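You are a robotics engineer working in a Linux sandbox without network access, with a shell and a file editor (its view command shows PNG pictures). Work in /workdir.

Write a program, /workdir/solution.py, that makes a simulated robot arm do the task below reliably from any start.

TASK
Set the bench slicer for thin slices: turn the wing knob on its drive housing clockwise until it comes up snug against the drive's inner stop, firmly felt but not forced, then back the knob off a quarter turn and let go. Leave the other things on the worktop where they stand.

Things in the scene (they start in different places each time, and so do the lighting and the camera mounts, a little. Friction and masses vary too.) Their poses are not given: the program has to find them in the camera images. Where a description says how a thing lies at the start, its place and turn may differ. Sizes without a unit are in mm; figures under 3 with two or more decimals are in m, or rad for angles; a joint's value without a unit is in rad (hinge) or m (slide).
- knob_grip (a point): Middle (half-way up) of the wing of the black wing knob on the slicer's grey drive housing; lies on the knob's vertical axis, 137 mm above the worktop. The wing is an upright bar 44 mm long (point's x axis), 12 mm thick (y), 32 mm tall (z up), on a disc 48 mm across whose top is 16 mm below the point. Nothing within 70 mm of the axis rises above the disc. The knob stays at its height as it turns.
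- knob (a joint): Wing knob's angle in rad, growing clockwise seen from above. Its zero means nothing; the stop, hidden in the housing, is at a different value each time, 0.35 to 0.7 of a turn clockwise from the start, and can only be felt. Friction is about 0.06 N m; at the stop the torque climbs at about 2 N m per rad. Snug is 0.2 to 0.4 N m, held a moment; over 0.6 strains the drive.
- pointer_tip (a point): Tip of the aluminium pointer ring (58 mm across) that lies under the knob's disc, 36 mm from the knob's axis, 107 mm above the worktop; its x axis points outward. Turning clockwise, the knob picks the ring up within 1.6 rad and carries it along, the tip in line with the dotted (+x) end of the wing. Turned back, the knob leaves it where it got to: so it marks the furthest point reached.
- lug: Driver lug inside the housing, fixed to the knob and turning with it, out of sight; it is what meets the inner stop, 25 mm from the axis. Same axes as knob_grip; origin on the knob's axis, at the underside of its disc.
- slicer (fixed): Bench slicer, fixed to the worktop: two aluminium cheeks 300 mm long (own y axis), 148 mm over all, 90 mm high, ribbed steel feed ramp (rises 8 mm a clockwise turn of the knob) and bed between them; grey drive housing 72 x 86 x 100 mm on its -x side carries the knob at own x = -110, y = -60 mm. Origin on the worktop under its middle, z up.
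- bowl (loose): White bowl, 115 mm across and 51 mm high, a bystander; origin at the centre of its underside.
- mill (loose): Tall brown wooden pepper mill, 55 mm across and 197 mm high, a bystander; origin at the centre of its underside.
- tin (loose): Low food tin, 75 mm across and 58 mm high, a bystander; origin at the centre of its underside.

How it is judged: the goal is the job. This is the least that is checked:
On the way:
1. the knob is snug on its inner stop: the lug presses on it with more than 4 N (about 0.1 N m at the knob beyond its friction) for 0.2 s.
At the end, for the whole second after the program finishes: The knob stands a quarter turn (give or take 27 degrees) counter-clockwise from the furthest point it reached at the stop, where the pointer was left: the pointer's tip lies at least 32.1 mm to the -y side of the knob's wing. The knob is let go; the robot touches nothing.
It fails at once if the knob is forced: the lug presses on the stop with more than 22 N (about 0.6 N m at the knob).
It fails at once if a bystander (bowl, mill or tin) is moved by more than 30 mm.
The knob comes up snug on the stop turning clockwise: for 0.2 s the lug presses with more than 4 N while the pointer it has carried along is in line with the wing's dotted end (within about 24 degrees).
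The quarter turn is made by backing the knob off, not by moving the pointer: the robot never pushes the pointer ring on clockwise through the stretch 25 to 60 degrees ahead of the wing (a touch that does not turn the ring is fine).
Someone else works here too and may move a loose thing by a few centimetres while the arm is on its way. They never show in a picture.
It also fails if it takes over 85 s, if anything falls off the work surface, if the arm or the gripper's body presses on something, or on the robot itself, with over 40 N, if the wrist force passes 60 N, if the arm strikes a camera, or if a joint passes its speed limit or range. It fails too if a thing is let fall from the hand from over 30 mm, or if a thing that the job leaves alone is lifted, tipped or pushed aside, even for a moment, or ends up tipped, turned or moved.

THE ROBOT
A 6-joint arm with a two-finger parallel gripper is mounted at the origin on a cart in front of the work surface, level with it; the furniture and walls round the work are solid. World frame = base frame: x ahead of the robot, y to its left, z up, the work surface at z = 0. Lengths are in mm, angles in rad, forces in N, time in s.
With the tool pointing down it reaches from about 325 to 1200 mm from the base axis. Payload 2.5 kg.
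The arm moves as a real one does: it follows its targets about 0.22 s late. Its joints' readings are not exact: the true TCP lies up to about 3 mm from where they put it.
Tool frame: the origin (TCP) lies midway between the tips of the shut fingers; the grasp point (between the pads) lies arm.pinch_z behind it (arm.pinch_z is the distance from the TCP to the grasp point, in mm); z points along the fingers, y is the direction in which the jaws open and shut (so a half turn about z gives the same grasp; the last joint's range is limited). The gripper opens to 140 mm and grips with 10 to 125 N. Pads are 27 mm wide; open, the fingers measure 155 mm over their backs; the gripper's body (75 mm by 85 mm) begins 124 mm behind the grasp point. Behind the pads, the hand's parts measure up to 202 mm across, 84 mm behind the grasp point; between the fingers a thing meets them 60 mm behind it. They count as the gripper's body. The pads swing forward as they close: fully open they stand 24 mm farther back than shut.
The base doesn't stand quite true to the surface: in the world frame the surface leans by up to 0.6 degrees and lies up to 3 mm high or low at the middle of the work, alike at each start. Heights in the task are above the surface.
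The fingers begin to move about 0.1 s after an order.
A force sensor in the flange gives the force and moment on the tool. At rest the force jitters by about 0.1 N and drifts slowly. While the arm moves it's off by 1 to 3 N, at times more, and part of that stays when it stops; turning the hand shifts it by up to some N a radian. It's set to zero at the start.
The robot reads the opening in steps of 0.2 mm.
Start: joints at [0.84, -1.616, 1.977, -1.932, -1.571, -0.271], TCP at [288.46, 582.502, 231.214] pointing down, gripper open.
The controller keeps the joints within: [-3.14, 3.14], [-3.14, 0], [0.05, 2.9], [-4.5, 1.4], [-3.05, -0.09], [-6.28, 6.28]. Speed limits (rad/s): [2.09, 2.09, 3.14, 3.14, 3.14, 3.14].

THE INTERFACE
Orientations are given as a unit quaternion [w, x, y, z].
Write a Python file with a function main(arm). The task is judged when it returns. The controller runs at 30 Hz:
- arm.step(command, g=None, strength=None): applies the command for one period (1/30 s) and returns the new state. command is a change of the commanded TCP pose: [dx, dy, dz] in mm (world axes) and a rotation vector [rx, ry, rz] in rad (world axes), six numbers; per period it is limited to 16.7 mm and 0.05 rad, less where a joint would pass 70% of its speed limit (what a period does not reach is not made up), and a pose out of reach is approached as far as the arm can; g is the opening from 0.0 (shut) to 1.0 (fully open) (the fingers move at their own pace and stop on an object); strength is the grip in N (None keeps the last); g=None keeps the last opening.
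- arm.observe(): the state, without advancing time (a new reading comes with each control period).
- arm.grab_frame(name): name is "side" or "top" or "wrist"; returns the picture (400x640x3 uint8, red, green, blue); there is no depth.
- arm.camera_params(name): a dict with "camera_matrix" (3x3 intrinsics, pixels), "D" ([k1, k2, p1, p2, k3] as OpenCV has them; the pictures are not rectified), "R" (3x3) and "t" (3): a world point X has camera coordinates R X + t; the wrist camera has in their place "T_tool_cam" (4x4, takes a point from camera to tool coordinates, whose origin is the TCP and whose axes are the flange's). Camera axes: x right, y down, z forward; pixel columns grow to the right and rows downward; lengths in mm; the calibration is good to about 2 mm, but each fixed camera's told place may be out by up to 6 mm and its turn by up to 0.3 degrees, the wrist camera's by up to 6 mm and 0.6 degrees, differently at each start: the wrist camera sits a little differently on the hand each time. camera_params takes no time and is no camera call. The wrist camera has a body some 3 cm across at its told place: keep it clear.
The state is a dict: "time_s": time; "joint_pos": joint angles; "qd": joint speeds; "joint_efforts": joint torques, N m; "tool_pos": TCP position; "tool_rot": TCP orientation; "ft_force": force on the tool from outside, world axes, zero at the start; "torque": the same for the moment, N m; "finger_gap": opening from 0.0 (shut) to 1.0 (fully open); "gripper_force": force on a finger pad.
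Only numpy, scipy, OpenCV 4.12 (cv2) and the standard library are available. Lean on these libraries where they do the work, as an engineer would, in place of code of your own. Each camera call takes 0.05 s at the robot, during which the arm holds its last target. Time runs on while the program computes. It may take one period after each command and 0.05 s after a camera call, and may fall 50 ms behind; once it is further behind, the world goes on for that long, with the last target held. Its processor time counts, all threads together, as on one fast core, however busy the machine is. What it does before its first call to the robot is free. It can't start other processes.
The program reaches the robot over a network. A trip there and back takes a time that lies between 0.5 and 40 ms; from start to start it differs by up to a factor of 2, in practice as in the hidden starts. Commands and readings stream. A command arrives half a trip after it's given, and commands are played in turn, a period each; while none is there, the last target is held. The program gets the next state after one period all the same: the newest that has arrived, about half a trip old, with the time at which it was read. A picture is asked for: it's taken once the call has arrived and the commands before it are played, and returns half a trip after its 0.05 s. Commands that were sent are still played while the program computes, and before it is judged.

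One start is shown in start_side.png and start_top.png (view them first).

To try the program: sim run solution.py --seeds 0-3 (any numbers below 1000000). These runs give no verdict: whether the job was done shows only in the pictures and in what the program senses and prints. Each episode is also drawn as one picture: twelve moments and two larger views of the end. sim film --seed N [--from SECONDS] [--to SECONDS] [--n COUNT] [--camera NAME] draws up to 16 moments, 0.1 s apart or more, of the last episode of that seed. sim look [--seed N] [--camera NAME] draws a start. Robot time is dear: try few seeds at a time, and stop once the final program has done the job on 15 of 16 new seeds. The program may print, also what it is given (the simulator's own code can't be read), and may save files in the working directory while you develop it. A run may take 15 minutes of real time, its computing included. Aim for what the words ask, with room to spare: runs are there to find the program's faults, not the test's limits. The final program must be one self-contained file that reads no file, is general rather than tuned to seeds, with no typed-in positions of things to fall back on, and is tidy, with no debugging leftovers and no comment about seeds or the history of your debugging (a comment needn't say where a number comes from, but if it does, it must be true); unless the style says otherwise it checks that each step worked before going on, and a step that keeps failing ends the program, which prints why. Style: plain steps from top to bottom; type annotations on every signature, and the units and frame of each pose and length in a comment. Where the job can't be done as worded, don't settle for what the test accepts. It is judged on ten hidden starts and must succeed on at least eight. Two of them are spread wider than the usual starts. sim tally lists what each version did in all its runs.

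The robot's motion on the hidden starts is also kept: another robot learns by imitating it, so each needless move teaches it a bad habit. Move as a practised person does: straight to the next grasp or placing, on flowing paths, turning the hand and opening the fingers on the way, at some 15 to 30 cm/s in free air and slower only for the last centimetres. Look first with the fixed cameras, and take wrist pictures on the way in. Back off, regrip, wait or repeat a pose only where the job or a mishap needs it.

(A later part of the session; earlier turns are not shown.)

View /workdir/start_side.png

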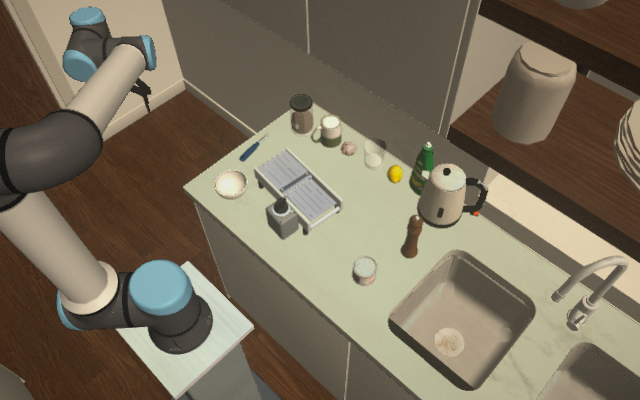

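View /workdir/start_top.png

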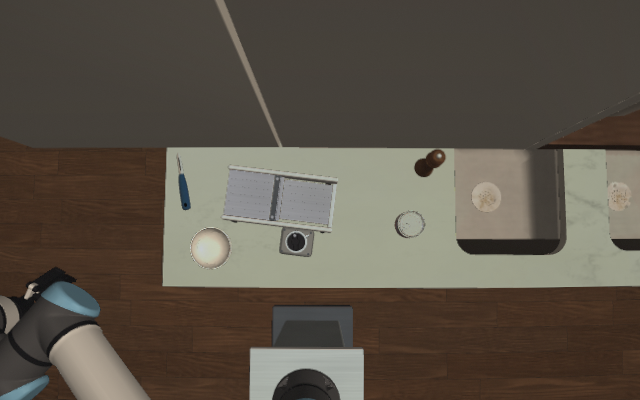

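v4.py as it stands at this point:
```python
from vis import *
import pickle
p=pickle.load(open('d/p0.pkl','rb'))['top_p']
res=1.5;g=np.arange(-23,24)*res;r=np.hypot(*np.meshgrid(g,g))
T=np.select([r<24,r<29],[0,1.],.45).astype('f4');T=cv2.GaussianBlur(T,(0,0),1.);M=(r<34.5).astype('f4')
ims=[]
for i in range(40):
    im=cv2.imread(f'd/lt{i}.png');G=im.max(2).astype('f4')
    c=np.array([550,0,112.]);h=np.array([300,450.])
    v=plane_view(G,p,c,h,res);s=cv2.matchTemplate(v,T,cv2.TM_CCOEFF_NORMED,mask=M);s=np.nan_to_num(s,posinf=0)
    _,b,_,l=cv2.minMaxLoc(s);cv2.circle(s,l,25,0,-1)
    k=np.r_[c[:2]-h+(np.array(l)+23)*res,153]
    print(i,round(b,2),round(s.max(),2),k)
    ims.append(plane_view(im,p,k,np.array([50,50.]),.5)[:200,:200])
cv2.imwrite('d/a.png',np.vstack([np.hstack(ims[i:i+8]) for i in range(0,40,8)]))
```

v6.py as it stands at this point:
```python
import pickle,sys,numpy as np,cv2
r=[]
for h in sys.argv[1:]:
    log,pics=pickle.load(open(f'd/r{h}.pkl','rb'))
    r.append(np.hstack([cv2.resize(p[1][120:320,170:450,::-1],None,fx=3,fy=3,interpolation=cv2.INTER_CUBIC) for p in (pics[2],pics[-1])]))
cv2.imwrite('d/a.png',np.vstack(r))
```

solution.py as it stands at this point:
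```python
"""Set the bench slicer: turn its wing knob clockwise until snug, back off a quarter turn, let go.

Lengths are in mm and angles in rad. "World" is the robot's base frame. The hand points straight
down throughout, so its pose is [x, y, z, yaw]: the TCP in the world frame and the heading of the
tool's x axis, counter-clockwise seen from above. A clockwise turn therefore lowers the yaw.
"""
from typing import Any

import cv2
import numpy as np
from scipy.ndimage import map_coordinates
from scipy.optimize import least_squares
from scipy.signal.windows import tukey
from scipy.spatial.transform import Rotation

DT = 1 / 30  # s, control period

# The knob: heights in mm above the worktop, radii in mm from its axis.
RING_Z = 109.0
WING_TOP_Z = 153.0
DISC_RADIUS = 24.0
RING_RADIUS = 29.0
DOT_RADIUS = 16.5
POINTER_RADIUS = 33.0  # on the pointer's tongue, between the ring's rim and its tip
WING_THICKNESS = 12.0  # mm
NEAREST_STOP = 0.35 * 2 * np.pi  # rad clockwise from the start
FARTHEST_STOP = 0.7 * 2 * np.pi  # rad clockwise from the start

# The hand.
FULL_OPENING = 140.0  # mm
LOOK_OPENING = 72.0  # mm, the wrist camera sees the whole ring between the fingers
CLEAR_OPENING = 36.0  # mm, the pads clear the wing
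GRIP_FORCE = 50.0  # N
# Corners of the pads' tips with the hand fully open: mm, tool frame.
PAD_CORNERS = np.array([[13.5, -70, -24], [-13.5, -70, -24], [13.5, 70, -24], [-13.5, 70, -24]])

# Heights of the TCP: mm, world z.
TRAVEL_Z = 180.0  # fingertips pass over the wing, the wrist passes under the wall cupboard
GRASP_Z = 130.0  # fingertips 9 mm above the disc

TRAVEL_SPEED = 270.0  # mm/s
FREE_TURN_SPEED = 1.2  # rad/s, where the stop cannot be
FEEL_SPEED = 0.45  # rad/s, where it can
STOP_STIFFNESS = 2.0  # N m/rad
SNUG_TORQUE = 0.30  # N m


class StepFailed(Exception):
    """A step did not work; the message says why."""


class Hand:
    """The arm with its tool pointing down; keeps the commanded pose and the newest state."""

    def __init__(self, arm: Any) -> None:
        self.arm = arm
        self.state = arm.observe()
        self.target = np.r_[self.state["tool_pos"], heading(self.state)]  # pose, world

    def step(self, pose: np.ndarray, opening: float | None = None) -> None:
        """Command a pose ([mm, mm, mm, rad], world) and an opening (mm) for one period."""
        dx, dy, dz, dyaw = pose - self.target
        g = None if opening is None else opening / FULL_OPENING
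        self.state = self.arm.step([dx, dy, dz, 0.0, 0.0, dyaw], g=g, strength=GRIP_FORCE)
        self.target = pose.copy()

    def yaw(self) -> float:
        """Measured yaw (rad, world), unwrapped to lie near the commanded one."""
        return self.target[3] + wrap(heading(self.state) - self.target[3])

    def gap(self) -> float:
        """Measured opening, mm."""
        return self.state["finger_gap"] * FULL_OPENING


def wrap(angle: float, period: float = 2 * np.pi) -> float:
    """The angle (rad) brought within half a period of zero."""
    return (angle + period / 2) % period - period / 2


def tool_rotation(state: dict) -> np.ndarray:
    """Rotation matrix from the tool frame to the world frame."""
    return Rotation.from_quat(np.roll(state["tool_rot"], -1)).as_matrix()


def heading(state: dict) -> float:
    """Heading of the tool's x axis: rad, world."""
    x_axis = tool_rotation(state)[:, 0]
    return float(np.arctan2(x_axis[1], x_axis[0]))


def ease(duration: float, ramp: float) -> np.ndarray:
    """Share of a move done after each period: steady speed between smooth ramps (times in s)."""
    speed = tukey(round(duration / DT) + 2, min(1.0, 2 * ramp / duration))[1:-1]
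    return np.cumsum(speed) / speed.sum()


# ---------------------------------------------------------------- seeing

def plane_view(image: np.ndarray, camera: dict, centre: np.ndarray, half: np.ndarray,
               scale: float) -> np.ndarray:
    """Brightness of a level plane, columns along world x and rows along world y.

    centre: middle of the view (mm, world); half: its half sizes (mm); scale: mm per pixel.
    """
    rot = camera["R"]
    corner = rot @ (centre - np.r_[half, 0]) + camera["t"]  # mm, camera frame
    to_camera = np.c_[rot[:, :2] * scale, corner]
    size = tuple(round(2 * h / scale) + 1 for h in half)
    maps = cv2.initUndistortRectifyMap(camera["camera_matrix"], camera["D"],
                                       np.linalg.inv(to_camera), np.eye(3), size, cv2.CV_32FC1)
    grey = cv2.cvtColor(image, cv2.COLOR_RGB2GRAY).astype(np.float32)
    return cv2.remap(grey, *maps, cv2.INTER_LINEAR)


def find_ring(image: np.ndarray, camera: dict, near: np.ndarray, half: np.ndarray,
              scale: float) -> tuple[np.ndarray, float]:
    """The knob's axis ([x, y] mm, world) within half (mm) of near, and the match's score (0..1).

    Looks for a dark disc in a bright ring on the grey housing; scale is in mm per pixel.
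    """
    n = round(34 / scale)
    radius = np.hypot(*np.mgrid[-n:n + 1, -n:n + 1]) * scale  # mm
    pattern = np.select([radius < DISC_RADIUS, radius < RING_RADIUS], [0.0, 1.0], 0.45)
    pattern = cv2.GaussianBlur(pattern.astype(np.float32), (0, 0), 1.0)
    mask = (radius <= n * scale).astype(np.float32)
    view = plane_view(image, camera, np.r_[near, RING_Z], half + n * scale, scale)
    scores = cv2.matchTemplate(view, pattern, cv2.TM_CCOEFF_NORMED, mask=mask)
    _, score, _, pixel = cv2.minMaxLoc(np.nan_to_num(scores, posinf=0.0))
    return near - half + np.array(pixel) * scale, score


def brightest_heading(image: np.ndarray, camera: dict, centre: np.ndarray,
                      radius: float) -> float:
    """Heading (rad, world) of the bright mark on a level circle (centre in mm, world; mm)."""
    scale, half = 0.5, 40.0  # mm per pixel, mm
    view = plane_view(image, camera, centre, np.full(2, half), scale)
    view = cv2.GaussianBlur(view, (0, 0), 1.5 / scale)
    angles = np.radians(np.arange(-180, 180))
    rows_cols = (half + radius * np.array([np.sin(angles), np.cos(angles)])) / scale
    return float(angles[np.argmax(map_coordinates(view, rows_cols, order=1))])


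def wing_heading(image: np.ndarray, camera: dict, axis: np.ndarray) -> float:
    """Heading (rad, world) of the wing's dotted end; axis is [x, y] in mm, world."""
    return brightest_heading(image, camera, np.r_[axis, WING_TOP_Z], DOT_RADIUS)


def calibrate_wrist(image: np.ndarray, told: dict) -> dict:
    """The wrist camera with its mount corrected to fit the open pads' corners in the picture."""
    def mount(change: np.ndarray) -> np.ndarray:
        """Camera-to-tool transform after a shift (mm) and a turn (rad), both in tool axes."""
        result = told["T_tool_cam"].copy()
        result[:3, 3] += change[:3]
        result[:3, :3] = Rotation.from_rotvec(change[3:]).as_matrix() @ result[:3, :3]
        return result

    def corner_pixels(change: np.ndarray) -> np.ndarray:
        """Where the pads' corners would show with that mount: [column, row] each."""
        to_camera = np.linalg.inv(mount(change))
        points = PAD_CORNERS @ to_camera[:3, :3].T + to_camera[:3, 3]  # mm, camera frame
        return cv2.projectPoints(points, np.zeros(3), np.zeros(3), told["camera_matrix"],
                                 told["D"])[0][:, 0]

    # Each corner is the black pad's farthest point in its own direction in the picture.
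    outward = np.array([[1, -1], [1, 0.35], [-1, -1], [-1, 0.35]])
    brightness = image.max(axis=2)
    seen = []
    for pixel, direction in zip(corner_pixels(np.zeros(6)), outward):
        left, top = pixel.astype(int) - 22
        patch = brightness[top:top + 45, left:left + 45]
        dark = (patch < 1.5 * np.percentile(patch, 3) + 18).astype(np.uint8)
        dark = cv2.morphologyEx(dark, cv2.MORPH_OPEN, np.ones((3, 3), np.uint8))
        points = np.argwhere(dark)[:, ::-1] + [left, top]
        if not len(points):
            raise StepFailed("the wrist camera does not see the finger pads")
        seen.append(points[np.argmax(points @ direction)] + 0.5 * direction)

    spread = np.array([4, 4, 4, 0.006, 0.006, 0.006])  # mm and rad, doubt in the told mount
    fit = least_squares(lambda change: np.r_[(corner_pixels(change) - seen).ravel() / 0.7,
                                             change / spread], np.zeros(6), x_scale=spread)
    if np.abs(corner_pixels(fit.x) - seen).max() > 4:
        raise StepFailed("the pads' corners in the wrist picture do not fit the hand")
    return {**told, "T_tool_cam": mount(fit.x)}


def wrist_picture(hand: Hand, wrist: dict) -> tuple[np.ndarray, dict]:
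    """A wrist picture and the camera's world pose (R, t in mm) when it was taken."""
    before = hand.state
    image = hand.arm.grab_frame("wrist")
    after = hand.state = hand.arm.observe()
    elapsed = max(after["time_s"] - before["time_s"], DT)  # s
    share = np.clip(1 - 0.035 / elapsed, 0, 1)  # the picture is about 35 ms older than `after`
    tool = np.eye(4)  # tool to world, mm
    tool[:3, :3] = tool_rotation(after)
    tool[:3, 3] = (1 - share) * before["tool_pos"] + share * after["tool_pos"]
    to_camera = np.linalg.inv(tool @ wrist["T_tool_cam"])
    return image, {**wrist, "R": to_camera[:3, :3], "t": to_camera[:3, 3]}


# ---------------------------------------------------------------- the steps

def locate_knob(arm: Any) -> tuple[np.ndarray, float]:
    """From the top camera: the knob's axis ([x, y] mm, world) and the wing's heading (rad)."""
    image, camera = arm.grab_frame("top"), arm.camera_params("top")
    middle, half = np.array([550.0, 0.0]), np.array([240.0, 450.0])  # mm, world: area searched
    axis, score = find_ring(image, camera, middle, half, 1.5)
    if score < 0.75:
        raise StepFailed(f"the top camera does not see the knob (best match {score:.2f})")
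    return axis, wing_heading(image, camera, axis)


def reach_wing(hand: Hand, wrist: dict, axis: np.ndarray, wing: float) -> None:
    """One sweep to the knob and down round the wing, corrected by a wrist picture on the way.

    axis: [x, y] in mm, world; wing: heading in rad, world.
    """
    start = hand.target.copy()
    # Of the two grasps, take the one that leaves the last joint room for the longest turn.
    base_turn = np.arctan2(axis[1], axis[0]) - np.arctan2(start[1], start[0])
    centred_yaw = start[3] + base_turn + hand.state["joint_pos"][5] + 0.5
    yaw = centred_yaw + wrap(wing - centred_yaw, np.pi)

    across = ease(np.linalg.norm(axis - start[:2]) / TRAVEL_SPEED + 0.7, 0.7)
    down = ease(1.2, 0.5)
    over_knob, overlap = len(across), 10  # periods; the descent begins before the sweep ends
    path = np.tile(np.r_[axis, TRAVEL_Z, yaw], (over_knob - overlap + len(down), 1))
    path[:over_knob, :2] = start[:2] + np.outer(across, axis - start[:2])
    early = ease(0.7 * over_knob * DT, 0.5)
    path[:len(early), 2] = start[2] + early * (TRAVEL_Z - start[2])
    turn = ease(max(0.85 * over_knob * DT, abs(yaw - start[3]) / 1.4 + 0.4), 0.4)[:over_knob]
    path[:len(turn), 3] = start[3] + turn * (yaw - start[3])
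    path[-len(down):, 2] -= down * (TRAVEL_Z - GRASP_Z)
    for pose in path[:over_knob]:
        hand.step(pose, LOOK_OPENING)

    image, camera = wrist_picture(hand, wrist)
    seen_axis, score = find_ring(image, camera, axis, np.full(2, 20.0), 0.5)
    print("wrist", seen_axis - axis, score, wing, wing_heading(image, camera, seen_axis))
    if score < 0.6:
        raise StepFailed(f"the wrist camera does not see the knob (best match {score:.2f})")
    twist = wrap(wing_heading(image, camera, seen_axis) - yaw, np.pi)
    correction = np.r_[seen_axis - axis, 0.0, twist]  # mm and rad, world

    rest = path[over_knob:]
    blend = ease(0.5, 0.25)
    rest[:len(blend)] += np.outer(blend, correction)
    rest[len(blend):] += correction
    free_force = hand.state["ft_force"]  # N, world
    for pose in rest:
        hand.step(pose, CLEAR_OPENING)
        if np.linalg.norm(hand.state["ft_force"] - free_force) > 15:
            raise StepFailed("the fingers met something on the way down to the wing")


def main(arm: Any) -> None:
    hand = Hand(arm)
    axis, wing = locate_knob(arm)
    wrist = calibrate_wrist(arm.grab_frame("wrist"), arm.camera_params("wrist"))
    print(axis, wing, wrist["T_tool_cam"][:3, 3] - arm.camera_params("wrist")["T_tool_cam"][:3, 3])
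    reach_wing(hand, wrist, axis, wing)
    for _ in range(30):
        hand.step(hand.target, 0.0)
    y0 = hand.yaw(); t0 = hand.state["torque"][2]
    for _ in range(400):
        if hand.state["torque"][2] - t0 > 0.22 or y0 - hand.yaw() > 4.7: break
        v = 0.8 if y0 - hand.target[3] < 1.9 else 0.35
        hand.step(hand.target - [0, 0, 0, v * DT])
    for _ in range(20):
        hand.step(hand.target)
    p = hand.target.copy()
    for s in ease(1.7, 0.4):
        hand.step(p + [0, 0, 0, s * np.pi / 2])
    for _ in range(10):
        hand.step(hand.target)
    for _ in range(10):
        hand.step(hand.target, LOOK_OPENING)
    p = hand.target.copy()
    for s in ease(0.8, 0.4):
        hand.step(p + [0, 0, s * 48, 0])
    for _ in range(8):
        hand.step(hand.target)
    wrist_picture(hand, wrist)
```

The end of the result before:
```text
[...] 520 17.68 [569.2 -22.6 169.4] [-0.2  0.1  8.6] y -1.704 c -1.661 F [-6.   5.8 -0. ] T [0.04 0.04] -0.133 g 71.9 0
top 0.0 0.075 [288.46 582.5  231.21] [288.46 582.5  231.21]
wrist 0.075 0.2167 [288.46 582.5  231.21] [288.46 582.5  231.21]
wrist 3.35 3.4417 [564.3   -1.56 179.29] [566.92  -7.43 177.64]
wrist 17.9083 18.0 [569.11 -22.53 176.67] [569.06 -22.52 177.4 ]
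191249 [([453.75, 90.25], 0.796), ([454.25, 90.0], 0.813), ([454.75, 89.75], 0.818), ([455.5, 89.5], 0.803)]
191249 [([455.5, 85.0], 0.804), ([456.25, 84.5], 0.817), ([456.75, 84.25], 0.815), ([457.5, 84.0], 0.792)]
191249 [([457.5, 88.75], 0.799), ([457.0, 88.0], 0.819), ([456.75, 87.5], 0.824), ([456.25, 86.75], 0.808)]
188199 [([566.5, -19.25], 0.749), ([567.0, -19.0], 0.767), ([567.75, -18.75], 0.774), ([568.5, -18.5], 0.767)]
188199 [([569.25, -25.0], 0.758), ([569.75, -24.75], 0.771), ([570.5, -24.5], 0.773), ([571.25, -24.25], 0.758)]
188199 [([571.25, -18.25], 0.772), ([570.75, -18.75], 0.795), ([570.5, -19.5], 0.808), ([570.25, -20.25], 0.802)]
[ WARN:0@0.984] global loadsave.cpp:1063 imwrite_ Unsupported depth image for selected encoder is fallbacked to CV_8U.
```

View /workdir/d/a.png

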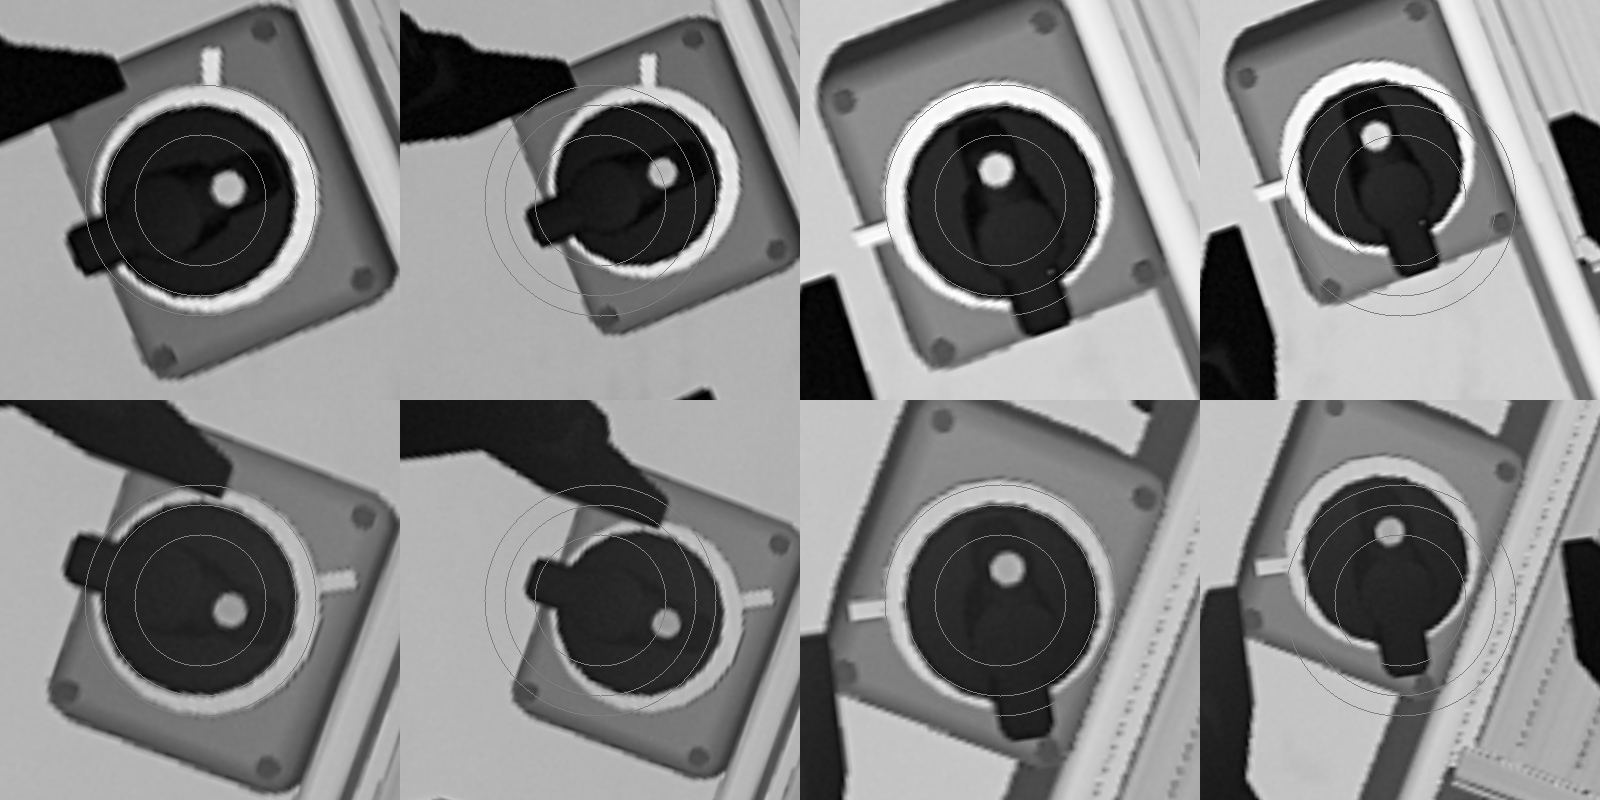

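```bash
cd /workdir; cat > solution.py <<'E'
"""Set the bench slicer: turn its wing knob clockwise until snug, back off a quarter turn, let go.

Lengths are in mm and angles in rad. "World" is the robot's base frame. The hand points straight
down throughout, so its pose is [x, y, z, yaw]: the TCP in the world frame and the heading of the
tool's x axis, counter-clockwise seen from above. A clockwise turn therefore lowers the yaw.
"""
from typing import Any

import cv2
import numpy as np
from scipy.ndimage import map_coordinates
from scipy.optimize import least_squares
from scipy.signal.windows import tukey
from scipy.spatial.transform import Rotation

DT = 1 / 30  # s, control period
ATTEMPTS = 3  # at finding and gripping the wing

# The knob's shape: heights in mm above the worktop, radii in mm from its axis.
POINTER_Z = 107.0
DISC_Z = 116.0  # middle of the disc's dark outline
WING_TOP_Z = 153.0
DOT_RADIUS = 16.5
DISC_RADIUS = 24.0
RING_RADIUS = 29.0
POINTER_RADIUS = 33.0  # between the ring's rim and the pointer's tip
WING_THICKNESS = 12.0  # mm

# The knob's feel.
NEAREST_STOP = 0.35 * 2 * np.pi  # rad clockwise from the start
FARTHEST_STOP = 0.7 * 2 * np.pi  # rad clockwise from the start
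FRICTION = 0.06  # N m
SNUG_TORQUE = 0.30  # N m, friction included
STOP_STIFFNESS = 1.6  # N m/rad at the hand: the stop and the grip in series
GRIP_WINDUP = 0.05  # rad that the hand turns back from snug before the knob follows

# The hand.
FULL_OPENING = 140.0  # mm
WORK_OPENING = 72.0  # mm, the wrist camera sees the whole ring between the fingers
GRIP_FORCE = 45.0  # N
SENSOR_LEVER = 0.31  # m, moment read per newton sideways on the pads
YIELD_RATES = np.array([0.2, 0.2, 0.08])  # mm/s per N along world x, y, z
# Corners of the pads' tips with the hand fully open: mm, tool frame.
PAD_CORNERS = np.array([[13.5, -70, -24], [-13.5, -70, -24], [13.5, 70, -24], [-13.5, 70, -24]])

# Heights of the TCP: mm, world z.
TRAVEL_Z = 180.0  # the fingertips pass over the wing, the wrist under the wall cupboard
GRASP_Z = 130.0  # the fingertips stay 9 mm above the disc

TRAVEL_SPEED = 270.0  # mm/s
TURN_SPEED = 1.2  # rad/s, at most


class StepFailed(Exception):
    """A step did not work; the message says why."""


class Hand:
    """The arm with its tool pointing down; keeps the commanded pose and the newest state."""

    def __init__(self, arm: Any) -> None:
        self.arm = arm
        self.state = arm.observe()
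        self.target = np.r_[self.state["tool_pos"], heading(self.state)]  # pose, world
        self.tare()

    def tare(self) -> None:
        """Take the present force (N, world) and moment (N m, world) as no load."""
        self.free_force, self.free_moment = self.state["ft_force"], self.state["torque"]

    def step(self, pose: np.ndarray, opening: float) -> None:
        """Command a pose (mm and rad, world) and an opening (mm) for one period."""
        dx, dy, dz, dyaw = pose - self.target
        self.state = self.arm.step([dx, dy, dz, 0.0, 0.0, dyaw], g=opening / FULL_OPENING,
                                   strength=GRIP_FORCE)
        self.target = pose.copy()

    def turn_gripping(self, dyaw: float) -> None:
        """Grip and turn by dyaw (rad) for one period, giving way so as to stay on the knob's axis."""
        load = self.load()
        if np.linalg.norm(load) > 45:
            raise StepFailed("the hand is straining against the knob")
        self.step(self.target + np.r_[YIELD_RATES * load * DT, dyaw], 0.0)

    def load(self) -> np.ndarray:
        """Force on the pads (N, world). Its level part is taken from the moment, which drifts less."""
        moment = self.state["torque"] - self.free_moment
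        return np.array([-moment[1] / SENSOR_LEVER, moment[0] / SENSOR_LEVER,
                         self.state["ft_force"][2] - self.free_force[2]])

    def torque(self) -> float:
        """Torque resisting a clockwise turn, N m."""
        return self.state["torque"][2] - self.free_moment[2]

    def yaw(self) -> float:
        """Measured yaw (rad, world), unwrapped to lie near the commanded one."""
        return self.target[3] + wrap(heading(self.state) - self.target[3])

    def gap(self) -> float:
        """Measured opening, mm."""
        return self.state["finger_gap"] * FULL_OPENING


def wrap(angle: float, period: float = 2 * np.pi) -> float:
    """The angle (rad) brought within half a period of zero."""
    return (angle + period / 2) % period - period / 2


def tool_rotation(state: dict) -> np.ndarray:
    """Rotation matrix from the tool frame to the world frame."""
    return Rotation.from_quat(np.roll(state["tool_rot"], -1)).as_matrix()


def heading(state: dict) -> float:
    """Heading of the tool's x axis: rad, world."""
    x_axis = tool_rotation(state)[:, 0]
    return float(np.arctan2(x_axis[1], x_axis[0]))


def ease(duration: float, ramp: float) -> np.ndarray:
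    """Share of a move done after each period: steady speed between smooth ramps (times in s)."""
    speed = tukey(round(duration / DT) + 2, min(1.0, 2 * ramp / duration))[1:-1]
    return np.cumsum(speed) / speed.sum()


# ---------------------------------------------------------------- seeing

def plane_view(image: np.ndarray, camera: dict, centre: np.ndarray, half: np.ndarray,
               scale: float) -> np.ndarray:
    """Brightness of a level plane, columns along world x and rows along world y.

    centre: middle of the view (mm, world); half: its half sizes (mm); scale: mm per pixel.
    """
    corner = camera["R"] @ (centre - np.r_[half, 0]) + camera["t"]  # mm, camera frame
    to_camera = np.c_[camera["R"][:, :2] * scale, corner]
    size = tuple(round(2 * h / scale) + 1 for h in half)
    maps = cv2.initUndistortRectifyMap(camera["camera_matrix"], camera["D"],
                                       np.linalg.inv(to_camera), np.eye(3), size, cv2.CV_32FC1)
    grey = cv2.cvtColor(image, cv2.COLOR_RGB2GRAY).astype(np.float32)
    return cv2.remap(grey, *maps, cv2.INTER_LINEAR)


def find_axis(image: np.ndarray, camera: dict, near: np.ndarray, half: np.ndarray,
              scale: float) -> tuple[np.ndarray, float]:
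    """The knob's axis ([x, y] mm, world) within half (mm) of near, and the match's score (0..1).

    Looks for a dark disc in a bright ring on the grey housing; scale is in mm per pixel.
    """
    n = round(34 / scale)  # pixels, the pattern's radius
    radius = np.hypot(*np.mgrid[-n:n + 1, -n:n + 1]) * scale  # mm
    pattern = np.select([radius < DISC_RADIUS, radius < RING_RADIUS], [0.0, 1.0], 0.45)
    pattern = cv2.GaussianBlur(pattern.astype(np.float32), (0, 0), 1.0)
    mask = (radius <= n * scale).astype(np.float32)
    view = plane_view(image, camera, np.r_[near, DISC_Z], half + n * scale, scale)
    scores = cv2.matchTemplate(view, pattern, cv2.TM_CCOEFF_NORMED, mask=mask)
    _, score, _, pixel = cv2.minMaxLoc(np.nan_to_num(scores, posinf=0.0, neginf=0.0))
    return near - half + np.array(pixel) * scale, score


def find_mark(image: np.ndarray, camera: dict, centre: np.ndarray, radius: float,
              expected: float, doubt: float) -> float:
    """Heading (rad, world) of a small bright mark, within doubt (rad) of the expected heading.

    The mark lies on a level circle (centre in mm, world; radius in mm) and outshines the places
    5 mm to either side of it.
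    """
    scale, half = 0.5, 40.0  # mm per pixel, mm
    view = plane_view(image, camera, centre, np.full(2, half), scale)
    view = cv2.GaussianBlur(view, (0, 0), 1.2 / scale)
    headings = expected + np.arange(-doubt, doubt, 0.01)
    angles = headings + np.array([[-5.0], [0.0], [5.0]]) / radius
    rows_columns = (half + radius * np.array([np.sin(angles), np.cos(angles)])) / scale
    right, middle, left = map_coordinates(view, rows_columns, order=1)
    return float(headings[np.argmax(middle - np.maximum(left, right))])


def calibrate_wrist(image: np.ndarray, told: dict) -> dict:
    """The wrist camera with its mount corrected to fit the fully open pads in the picture."""
    def mount(change: np.ndarray) -> np.ndarray:
        """Camera-to-tool transform after a shift (mm) and a turn (rad), both in tool axes."""
        result = told["T_tool_cam"].copy()
        result[:3, 3] += change[:3]
        result[:3, :3] = Rotation.from_rotvec(change[3:]).as_matrix() @ result[:3, :3]
        return result

    def corner_pixels(change: np.ndarray) -> np.ndarray:
        """Where the pads' corners would show with that mount: [column, row] each."""
        to_camera = np.linalg.inv(mount(change))
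        points = PAD_CORNERS @ to_camera[:3, :3].T + to_camera[:3, 3]  # mm, camera frame
        return cv2.projectPoints(points, np.zeros(3), np.zeros(3), told["camera_matrix"],
                                 told["D"])[0][:, 0]

    # Each corner is the black pad's farthest point in its own direction in the picture.
    directions = np.array([[1, -1], [1, 0.35], [-1, -1], [-1, 0.35]])
    brightness = cv2.medianBlur(image.max(axis=2), 3)
    seen = []
    for pixel, direction in zip(corner_pixels(np.zeros(6)), directions):
        left, top = pixel.astype(int) - 22
        patch = brightness[top:top + 45, left:left + 45]
        dark = patch < 1.5 * np.percentile(patch, 3) + 18
        points = np.argwhere(dark)[:, ::-1] + [left, top]
        seen.append(points[np.argmax(points @ direction)] + 0.5 * direction)

    doubt = np.array([4, 4, 4, 0.006, 0.006, 0.006])  # mm and rad, of the told mount
    fit = least_squares(lambda change: np.r_[(corner_pixels(change) - seen).ravel() / 0.7,
                                             change / doubt], np.zeros(6), x_scale=doubt)
    if np.abs(corner_pixels(fit.x) - seen).max() > 4:
        print("The pads are unclear in the wrist picture; using the camera's told mount.")
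        return told
    return {**told, "T_tool_cam": mount(fit.x)}


def look_from_top(arm: Any) -> tuple[np.ndarray, float]:
    """The knob's axis ([x, y] mm, world) and the heading of the wing's dotted end (rad, world)."""
    camera = arm.camera_params("top")
    middle, half = np.array([550.0, 0.0]), np.array([240.0, 450.0])  # mm, world: area searched
    for _ in range(ATTEMPTS):
        image = arm.grab_frame("top")
        axis, score = find_axis(image, camera, middle, half, 1.5)
        if score > 0.75:
            return axis, find_mark(image, camera, np.r_[axis, WING_TOP_Z], DOT_RADIUS, 0.0, np.pi)
    raise StepFailed(f"the top camera does not see the knob (best match {score:.2f})")


def look_from_wrist(hand: Hand, wrist: dict) -> tuple[np.ndarray, dict, np.ndarray]:
    """Picture of the knob under the hand, the camera's world pose, the axis ([x, y] mm, world)."""
    before = hand.state
    image = hand.arm.grab_frame("wrist")
    after = hand.state = hand.arm.observe()
    age = 0.06  # s by which the picture is older than the state read after it
    share = np.clip(1 - age / max(after["time_s"] - before["time_s"], DT), 0, 1)
    tool = np.eye(4)  # tool to world, mm
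    tool[:3, :3] = tool_rotation(after)
    tool[:3, 3] = (1 - share) * before["tool_pos"] + share * after["tool_pos"]
    to_camera = np.linalg.inv(tool @ wrist["T_tool_cam"])
    camera = {**wrist, "R": to_camera[:3, :3], "t": to_camera[:3, 3]}
    axis, score = find_axis(image, camera, hand.target[:2], np.full(2, 22.0), 0.5)
    if score < 0.6:
        raise StepFailed(f"the wrist camera does not see the knob (best match {score:.2f})")
    return image, camera, axis


# ---------------------------------------------------------------- moving

def plan_reach(hand: Hand, axis: np.ndarray, wing: float) -> np.ndarray:
    """Poses (mm and rad, world), one a period, that sweep to the knob and down round the wing.

    axis: [x, y] in mm, world; wing: heading in rad, world.
    """
    start = hand.target
    # Of the two grasps, take the one that leaves the last joint room for the longest turn.
    base_turn = np.arctan2(axis[1], axis[0]) - np.arctan2(start[1], start[0])
    roomy_yaw = start[3] + base_turn + hand.state["joint_pos"][5] + 0.5  # last joint at -0.5 rad
    yaw = roomy_yaw + wrap(wing - roomy_yaw, np.pi)

    duration = max(np.linalg.norm(axis - start[:2]) / TRAVEL_SPEED,
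                   abs(yaw - start[3]) / TURN_SPEED) + 0.7  # s
    across, early, down = ease(duration, 0.7), ease(0.7 * duration, 0.5), ease(1.2, 0.5)
    overlap = 10  # periods by which the descent begins before the sweep ends
    end = np.r_[axis, TRAVEL_Z, yaw]
    path = np.tile(end, (len(across) - overlap + len(down), 1))
    path[:len(across)] = start + np.outer(across, end - start)
    path[:, 2] = TRAVEL_Z
    path[:len(early), 2] += (1 - early) * (start[2] - TRAVEL_Z)  # low before the cupboard
    path[-len(down):, 2] -= down * (TRAVEL_Z - GRASP_Z)
    return path


def reach_wing(hand: Hand, wrist: dict, axis: np.ndarray, wing: float) -> float:
    """Bring the open fingers round the wing, corrected by a wrist picture on the way down.

    axis: [x, y] in mm, world; wing: heading of its dotted end in rad, world, returned refined.
    """
    sweep, descent = np.split(plan_reach(hand, axis, wing), [-20])
    for pose in sweep:
        hand.step(pose, WORK_OPENING)

    image, camera, seen_axis = look_from_wrist(hand, wrist)
    seen_wing = find_mark(image, camera, np.r_[seen_axis, WING_TOP_Z], DOT_RADIUS, wing, 0.35)
    correction = np.r_[seen_axis - axis, 0.0, seen_wing - wing]  # mm and rad, world
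    descent += np.outer(ease(len(descent) * DT, 0.2), correction)

    hand.tare()
    for pose in descent:
        hand.step(pose, WORK_OPENING)
        if np.linalg.norm(hand.load()) > 15:
            raise StepFailed("the fingers met something on the way down to the wing")
    return seen_wing


def grip_wing(hand: Hand) -> None:
    """Close the fingers and check that they hold the wing flat between them."""
    held = 0  # periods
    for _ in range(round(2.0 / DT)):
        hand.turn_gripping(0.0)
        firm = hand.state["gripper_force"] > 0.7 * GRIP_FORCE
        held = held + 1 if firm and abs(hand.gap() - WING_THICKNESS) < 5 else 0
        if held >= 4:
            return
    raise StepFailed(f"the fingers did not close on the wing (opening {hand.gap():.0f} mm)")


def turn_until_snug(hand: Hand) -> None:
    """Turn clockwise until the stop pushes back with the snug torque, and hold that a moment.

    The arm lags its target, so the target is never set beyond the angle at which the knob would
    be snug if the stop began at the first place where it still can.
    """
    start_yaw = hand.yaw()  # rad, world
    wanted = SNUG_TORQUE - FRICTION  # N m beyond free running
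    angles, torques = [], []  # rad clockwise from the start, N m
    free_running, speed, held = FRICTION, 0.0, 0.0  # N m, rad/s, s
    for _ in range(round(25 / DT)):
        turned = start_yaw - hand.yaw()  # rad clockwise
        if turned > FARTHEST_STOP + 0.6:
            raise StepFailed("the knob turned past where the stop can be without meeting it")
        angles.append(turned)
        torques.append(hand.torque())

        # The sensor's zero shifts as the hand turns, so compare with the stretch just passed.
        behind = turned - np.array(angles)
        passed = np.array(torques)[(behind > 0.25) & (behind < 0.6)]
        if len(passed):
            free_running = np.median(passed)
        pressing = np.mean(torques[-2:]) - free_running  # N m

        held = held + DT if abs(pressing - wanted) < 0.06 else 0.0
        if held > 0.5:
            return

        snug_angle = turned + (wanted - pressing) / STOP_STIFFNESS  # rad clockwise
        if pressing < wanted / 2:
            snug_angle = max(snug_angle, NEAREST_STOP - 0.1)
        to_go = snug_angle - (start_yaw - hand.target[3])  # rad
        speed = np.clip(12 * to_go, -TURN_SPEED, min(TURN_SPEED, speed + 4 * DT))
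        hand.turn_gripping(-speed * DT)
        speed = max(speed, 0.0)
    raise StepFailed("the knob did not come up snug")


def back_off(hand: Hand) -> None:
    """Turn the knob a quarter turn counter-clockwise from where it stands."""
    angle = hand.yaw() + np.pi / 2 + GRIP_WINDUP - hand.target[3]  # rad
    for share in np.diff(ease(angle / TURN_SPEED + 0.35, 0.35), prepend=0.0):
        hand.turn_gripping(share * angle)
    for _ in range(round(1.0 / DT)):
        if abs(hand.yaw() - hand.target[3]) < 0.04:
            return
        hand.turn_gripping(0.0)
    raise StepFailed("the hand did not complete the quarter turn")


def let_go(hand: Hand) -> None:
    """Open the fingers and rise clear of the wing."""
    for _ in range(round(1.0 / DT)):
        if hand.gap() > WING_THICKNESS + 3:
            break
        hand.step(hand.target, WORK_OPENING)
    else:
        raise StepFailed("the fingers did not open")
    start = hand.target  # pose, world
    for share in ease(0.7, 0.3):
        hand.step(start + [0, 0, share * (TRAVEL_Z - start[2]), 0], WORK_OPENING)
    for _ in range(round(0.3 / DT)):  # the arm catches up with its target
        hand.step(hand.target, WORK_OPENING)


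def check_setting(hand: Hand, wrist: dict, wing: float) -> float:
    """Angle (rad) by which the wing stands back from the pointer; wing: expected heading, world."""
    image, camera, axis = look_from_wrist(hand, wrist)
    dot = find_mark(image, camera, np.r_[axis, WING_TOP_Z], DOT_RADIUS, wing, 0.5)
    pointer = find_mark(image, camera, np.r_[axis, POINTER_Z], POINTER_RADIUS,
                        dot - np.pi / 2, 0.7)
    if abs(dot - pointer - np.pi / 2) > np.radians(20):
        raise StepFailed(f"the wing looks {np.degrees(dot - pointer):.0f} degrees from the pointer")
    return dot - pointer


def set_slicer(arm: Any) -> None:
    """Do the job; raises StepFailed if a step cannot be made to work."""
    # 1. Find the knob, and where the wrist camera really sits on the hand.
    hand = Hand(arm)
    axis, wing = look_from_top(arm)  # mm and rad, world
    wrist = calibrate_wrist(arm.grab_frame("wrist"), arm.camera_params("wrist"))

    # 2. Take hold of the wing.
    for _ in range(ATTEMPTS):
        try:
            wing = reach_wing(hand, wrist, axis, wing)
            grip_wing(hand)
            break
        except StepFailed as reason:
            print(f"No hold on the wing: {reason}.")
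            let_go(hand)
    else:
        raise StepFailed(f"no hold on the wing in {ATTEMPTS} attempts")
    wing_in_hand = wing - hand.target[3]  # rad, heading of the dotted end less the hand's yaw

    # 3. Clockwise until snug, a quarter turn back, and let go.
    try:
        turn_until_snug(hand)
        back_off(hand)
    finally:
        let_go(hand)

    # 4. See that the pointer was left a quarter turn ahead of the wing.
    angle = check_setting(hand, wrist, hand.yaw() + wing_in_hand)
    print(f"Done: the wing stands {np.degrees(angle):.0f} degrees back from the pointer.")


def main(arm: Any) -> None:
    """Set the slicer, or print why that was not possible."""
    try:
        set_slicer(arm)
    except StepFailed as reason:
        print(f"Stopped: {reason}.")
E
for s in $(seq 0 39); do f=$(sim look --seed $s --camera wrist | sed 's/picture: //'); cp $f d/lw$s.png; done
for s in $(seq 40 99); do f=$(sim look --seed $s --camera top | sed 's/picture: //'); cp $f d/lt$s.png; done
cat > v8.py <<'E'
from solution import *
import pickle
o=pickle.load(open('d/p0.pkl','rb'));np.set_printoptions(precision=1,suppress=True)
r=[]
for i in range(40):
    im=cv2.imread(f'd/lw{i}.png')[:,:,::-1].copy();w=calibrate_wrist(im,o['wrist_p'])
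    T=np.linalg.inv(w['T_tool_cam']);px=cv2.projectPoints(PAD_CORNERS@T[:3,:3].T+T[:3,3],np.zeros(3),np.zeros(3),w['camera_matrix'],w['D'])[0][:,0]
    print(i,w['T_tool_cam'][:3,3]-o['wrist_p']['T_tool_cam'][:3,3],end='; ')
    b=cv2.resize(np.clip(im[:,:,::-1]*2.,0,255).astype('u1'),None,fx=2,fy=2)
    for p in px:cv2.circle(b,tuple((p*2+.5).round().astype(int).tolist()),2,(0,0,255),-1)
    r.append(np.hstack([b[400:560,340:440],b[400:560,760:860]]))
cv2.imwrite('d/a.png',np.vstack([np.hstack(r[i:i+8]) for i in range(0,40,8)]))
print();r=[];S=[];p=o['top_p']
for i in range(100):
    im=cv2.imread(f'd/lt{i}.png')[:,:,::-1].copy()
    a,s=find_axis(im,p,np.array([550.,0]),np.array([240.,450]),1.5);h=find_mark(im,p,np.r_[a,153],16.5,0,np.pi)
    uv=cv2.projectPoints(np.r_[a,116.][None],cv2.Rodrigues(p['R'])[0],p['t'],p['camera_matrix'],p['D'])[0].ravel()
    j=im.copy();cv2.circle(j,tuple(uv.astype(int).tolist()),14,(120,120,120),-1)
    S.append((s,find_axis(j,p,np.array([550.,0]),np.array([240.,450]),1.5)[1],h,*a))
    v=cv2.cvtColor(plane_view(im,p,np.r_[a,153],np.full(2,35.),.5).astype('u1'),8)
    cv2.circle(v,(int(70+33*np.cos(h)),int(70+33*np.sin(h))),2,(0,0,255),-1);r.append(v)
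S=np.array(S);np.set_printoptions(precision=2);print(S.min(0),S.max(0),np.sort(S[:,0])[:6],(S[:,0]-S[:,1]).min())
cv2.imwrite('d/t.png',np.vstack([np.hstack(r[i:i+10]) for i in range(0,100,10)]))
E
python3 v8.py
```

View /workdir/d/a.png

View /workdir/d/t.png

```text
0 [ 2.8 -0.1  2.2]; 1 [1.5 4.5 2.2]; 2 [ 3.6 -0.1  0.4]; 3 [-1.   0.9  4.2]; 4 [-1.3  1.1 -4.1]; 5 [-4.8 -0.3  0. ]; 6 [ 0.1 -0.4  5.2]; 7 [0.5 2.5 1.9]; 8 [1.2 2.6 2.1]; 9 [-0.6 -1.4  1.8]; 10 [ 2.7  4.6 -1.9]; 11 [ 3.9 -1.3 -1.1]; 12 [-2.1  1.6  5.3]; 13 [-0.7 -1.9  3.2]; 14 [ 1.4 -0.2  2.1]; 15 [-0.5  6.   4.2]; 16 [3.  1.4 2.9]; 17 [-3.6  1.3  5.5]; 18 [2.9 0.3 4.9]; 19 [0.7 3.7 0.1]; 20 [-0.3  0.8  3.3]; 21 [-2.4  0.3  3.3]; 22 [ 1.3  0.2 -1.5]; 23 [1.3 0.1 5.9]; The pads are unclear in the wrist picture; using the camera's told mount.
24 [0. 0. 0.]; 25 [2.1 4.5 0.6]; 26 [3.8 2.3 2.5]; 27 [-1.2 -2.7 -0.8]; 28 [-3.7  3.1 -0.9]; 29 [2.8 0.8 3.2]; 30 [ 1.7  1.3 -1.4]; 31 [-3.7 -3.3  2.8]; 32 [-0.8  2.   3.6]; 33 [-5.7  1.3  0.8]; 34 [3.  2.8 0.8]; 35 [ 2.6  0.3 -2.2]; 36 [-1.3 -0.9 -2. ]; 37 [ 0.5  2.1 -2.7]; 38 [ 1.9 -0.1  2.8]; 39 [-2.1 -1.2  0.9]; 
[   0.83    0.62   -0.66  400.   -177.  ] [  0.96   0.72   0.56 611.5  159.  ] [0.83 0.84 0.84 0.84 0.85 0.86] 0.13550728559494019
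```

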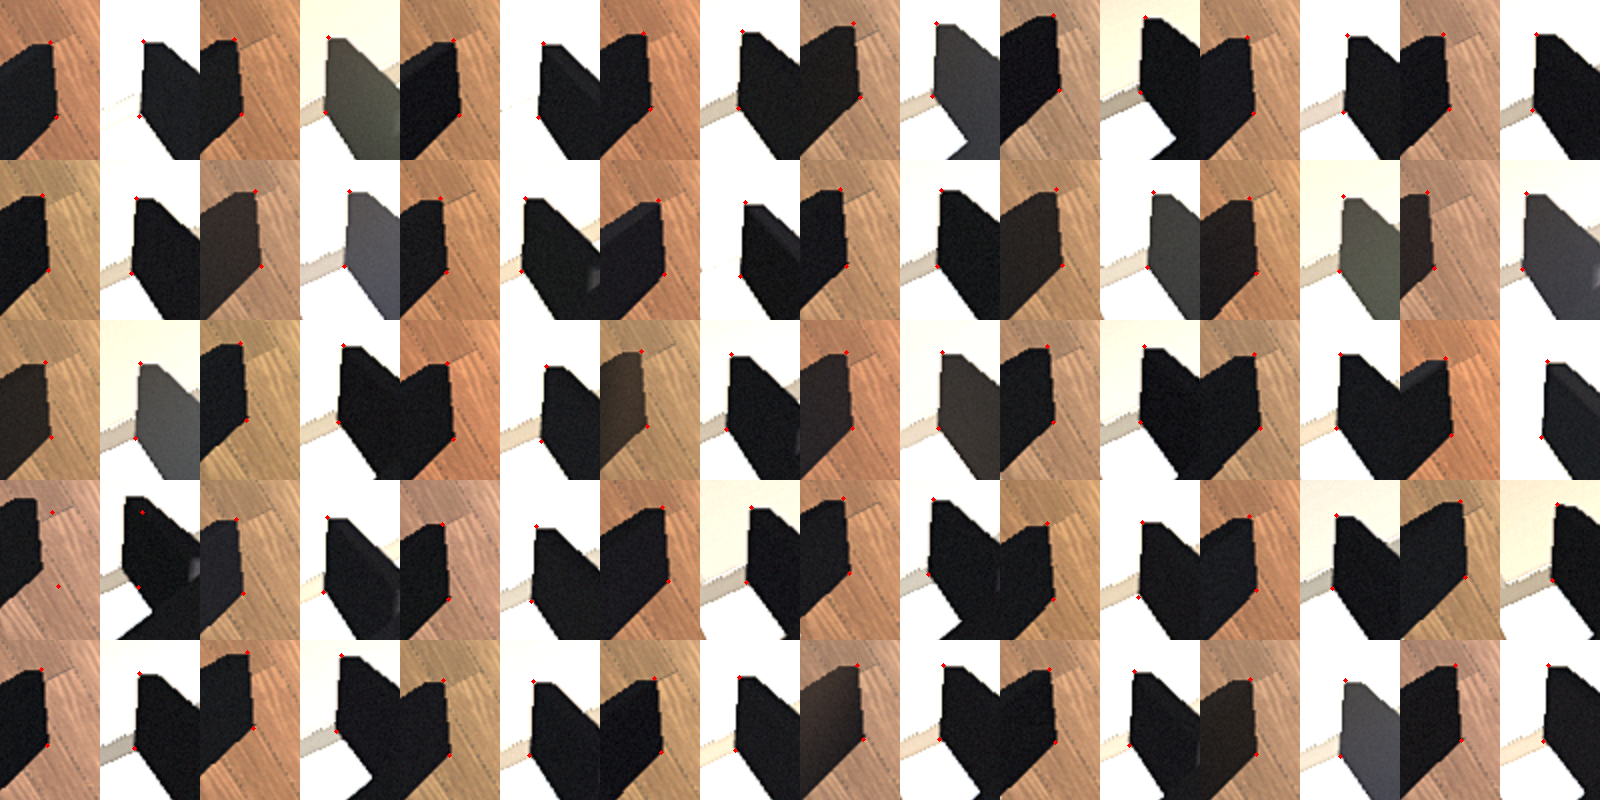

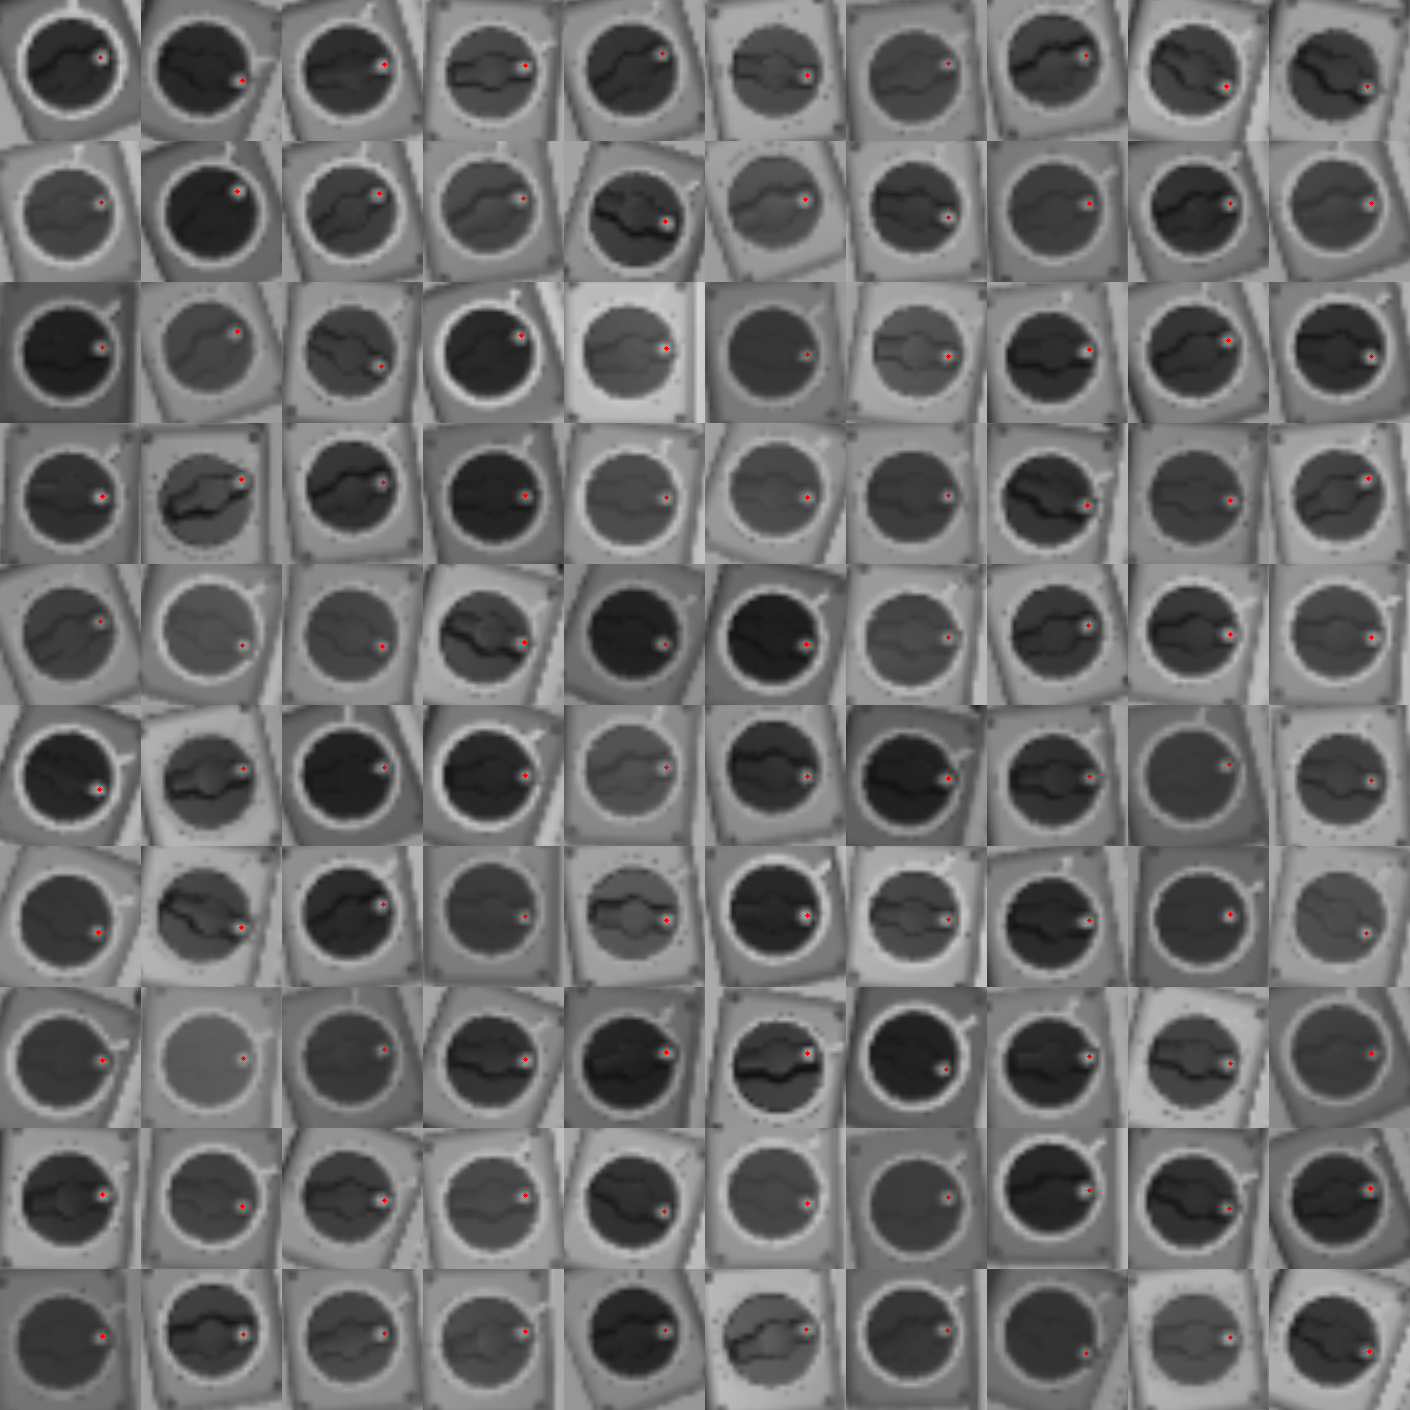

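```bash
cd /workdir; python3 - <<'E'
s=open('solution.py').read()
a=s.index("    # Each corner is the black pad's");b=s.index("    doubt = np.array([4")
s=s[:a]+'''    brightness = cv2.medianBlur(image.max(axis=2), 3)
    expected = corner_pixels(np.zeros(6))
    seen = []
    for upper, lower, inward in ((expected[0], expected[1], 1), (expected[2], expected[3], -1)):
        seen.append(find_corner(brightness, upper, 22, np.array([inward, -1.0])))
        seen.append(find_corner(brightness, lower + seen[-1] - upper, 9, np.array([inward, 0.35])))

'''+s[b:]
s=s.replace('''def calibrate_wrist(''','''def find_corner(brightness: np.ndarray, near: np.ndarray, reach: int,
                direction: np.ndarray) -> np.ndarray:
    """A black pad's farthest point in a direction, within reach of near (pixels: column, row)."""
    left, top = near.astype(int) - reach
    patch = brightness[top:top + 2 * reach + 1, left:left + 2 * reach + 1]
    pad, background = np.percentile(patch, [3, 80])
    dark = patch <= min(1.5 * pad + 18, (pad + background) / 2)
    points = np.argwhere(dark)[:, ::-1] + [left, top]
    return points[np.argmax(points @ direction)] + 0.5 * direction


def calibrate_wrist(''')
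open('solution.py','w').write(s)
E
python3 v8.py
cat > sm.py <<'E'
import pickle,sys,numpy as np
from solution import heading
for h in sys.argv[1:]:
    log,pics=pickle.load(open(f'd/r{h}.pkl','rb'))
    S=[l[3] for l in log];y=np.unwrap([heading(s) for s in S]);g=np.array([l[1] for l in log]);t=np.array([s['time_s'] for s in S])
    cp=np.cumsum([l[0][:3] for l in log],0);i0=np.argmax(g==0);i1=np.where(g==0)[0][-1];k=np.argmin(y)
    Tz=np.array([s['torque'][2] for s in S]);M=np.array([s['torque'][:2] for s in S]);Fz=np.array([s['ft_force'][2] for s in S])
    w=(y>y[k]+.25)&(y<y[k]+.6)&(np.arange(len(y))<k)&(np.arange(len(y))>i0);base=np.median(Tz[w]);r=np.convolve(Tz-base,np.ones(3)/3,'same')
    b=np.median(Tz[(y>y[k]+.25)&(y<y[k]+.6)&(np.arange(len(y))>k)])
    print(h,'knob',S[i0]['tool_pos'].round(),'turn %.2f back %.2f fric %.3f peak %.3f t>.14 %.2f lat %.0f Fz %.0f'%(y[i0]-y[k],y[-1]-y[k],(base-b)/2,r[k-30:k+30].max(),(r[k-40:k+40]>.14).sum()/30,np.linalg.norm(M[i0:i1]-M[i0],axis=1).max()/.31,np.abs(Fz[i0:i1]-Fz[i0]).max()),'yield',(cp[i1]-cp[i0]).round(1),'q6max %.1f'%max(s['joint_pos'][5] for s in S),'maxstep %.3f'%max(abs(l[0][5]) for l in log))
E
cat > go.sh <<'E'
cat solution.py wrap.txt > dev.py; sim run dev.py --seeds $1 > out.txt; grep -v drawn out.txt | sed 's/peaks (.*limit)://' | grep -v printed; python3 sm.py $(awk '$1=="log"{print $2}' out.txt)
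E
bash go.sh 1-3
```

```text
0 [ 2.8 -0.1  2.2]; 1 [1.5 4.5 2.2]; 2 [ 3.6 -0.1  0.4]; 3 [-1.   0.9  4.2]; 4 [-1.3  1.1 -4.1]; 5 [-4.8 -0.3  0. ]; 6 [ 0.1 -0.4  5.2]; 7 [0.4 2.4 1.8]; 8 [1.1 2.5 2. ]; 9 [-0.6 -1.4  1.8]; 10 [ 2.7  4.6 -1.9]; 11 [ 3.9 -1.3 -1.1]; 12 [-2.1  1.6  5.3]; 13 [-0.7 -1.9  3.2]; 14 [ 1.4 -0.2  2.1]; 15 [-0.5  5.8  3.7]; 16 [3.  1.4 2.9]; 17 [-3.6  1.3  5.5]; 18 [2.9 0.3 4.9]; 19 [ 0.6  3.5 -0.1]; 20 [-0.3  0.8  3.3]; 21 [-2.4  0.3  3.3]; 22 [ 1.3  0.2 -1.5]; 23 [1.3 0.1 5.9]; 24 [-4.6  5.3 -0.8]; 25 [2.1 4.5 0.6]; 26 [3.8 2.3 2.5]; 27 [-1.3 -2.8 -0.9]; 28 [-3.7  3.1 -0.9]; 29 [2.8 0.8 3.2]; 30 [ 1.7  1.3 -1.4]; 31 [-3.7 -3.3  2.8]; 32 [-1.1  1.9  4.1]; 33 [-5.8  1.1  0.6]; 34 [3.  2.8 0.8]; 35 [ 2.6  0.3 -2.2]; 36 [-1.3 -0.9 -2. ]; 37 [ 0.5  2.1 -2.7]; 38 [ 1.9 -0.1  2.8]; 39 [-2.1 -1.2  0.9]; 
[   0.83    0.62   -0.66  400.   -177.  ] [  0.96   0.72   0.56 611.5  159.  ] [0.83 0.84 0.84 0.84 0.85 0.86] 0.13550728559494019
seed 1: ran (15.13 s)
   {'wrist_N': 11.29, 'joint_speed': 0.38}
    Done: the wing stands 92 degrees back from the pointer.
    log 188199
seed 2: ran (16.83 s)
   {'wrist_N': 13.13, 'joint_speed': 0.38}
    Done: the wing stands 93 degrees back from the pointer.
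    log 193081
seed 3: ran (15.56 s)
   {'wrist_N': 12.99, 'joint_speed': 0.38}
    Done: the wing stands 94 degrees back from the pointer.
    log 191672
3 run
188199 knob [569. -19. 134.] turn 3.45 back 1.62 fric 0.073 peak 0.239 t>.14 0.83 lat 7 Fz 17 yield [1.2 1.7 0.8] q6max 2.8 maxstep 0.040
193081 knob [491. -58. 134.] turn 4.13 back 1.62 fric 0.077 peak 0.235 t>.14 0.87 lat 12 Fz 20 yield [1.2 0.6 0.6] q6max 3.8 maxstep 0.040
191672 knob [479. -97. 134.] turn 3.65 back 1.62 fric 0.080 peak 0.239 t>.14 0.80 lat 12 Fz 11 yield [1.6 0.9 0.6] q6max 3.2 maxstep 0.040
```

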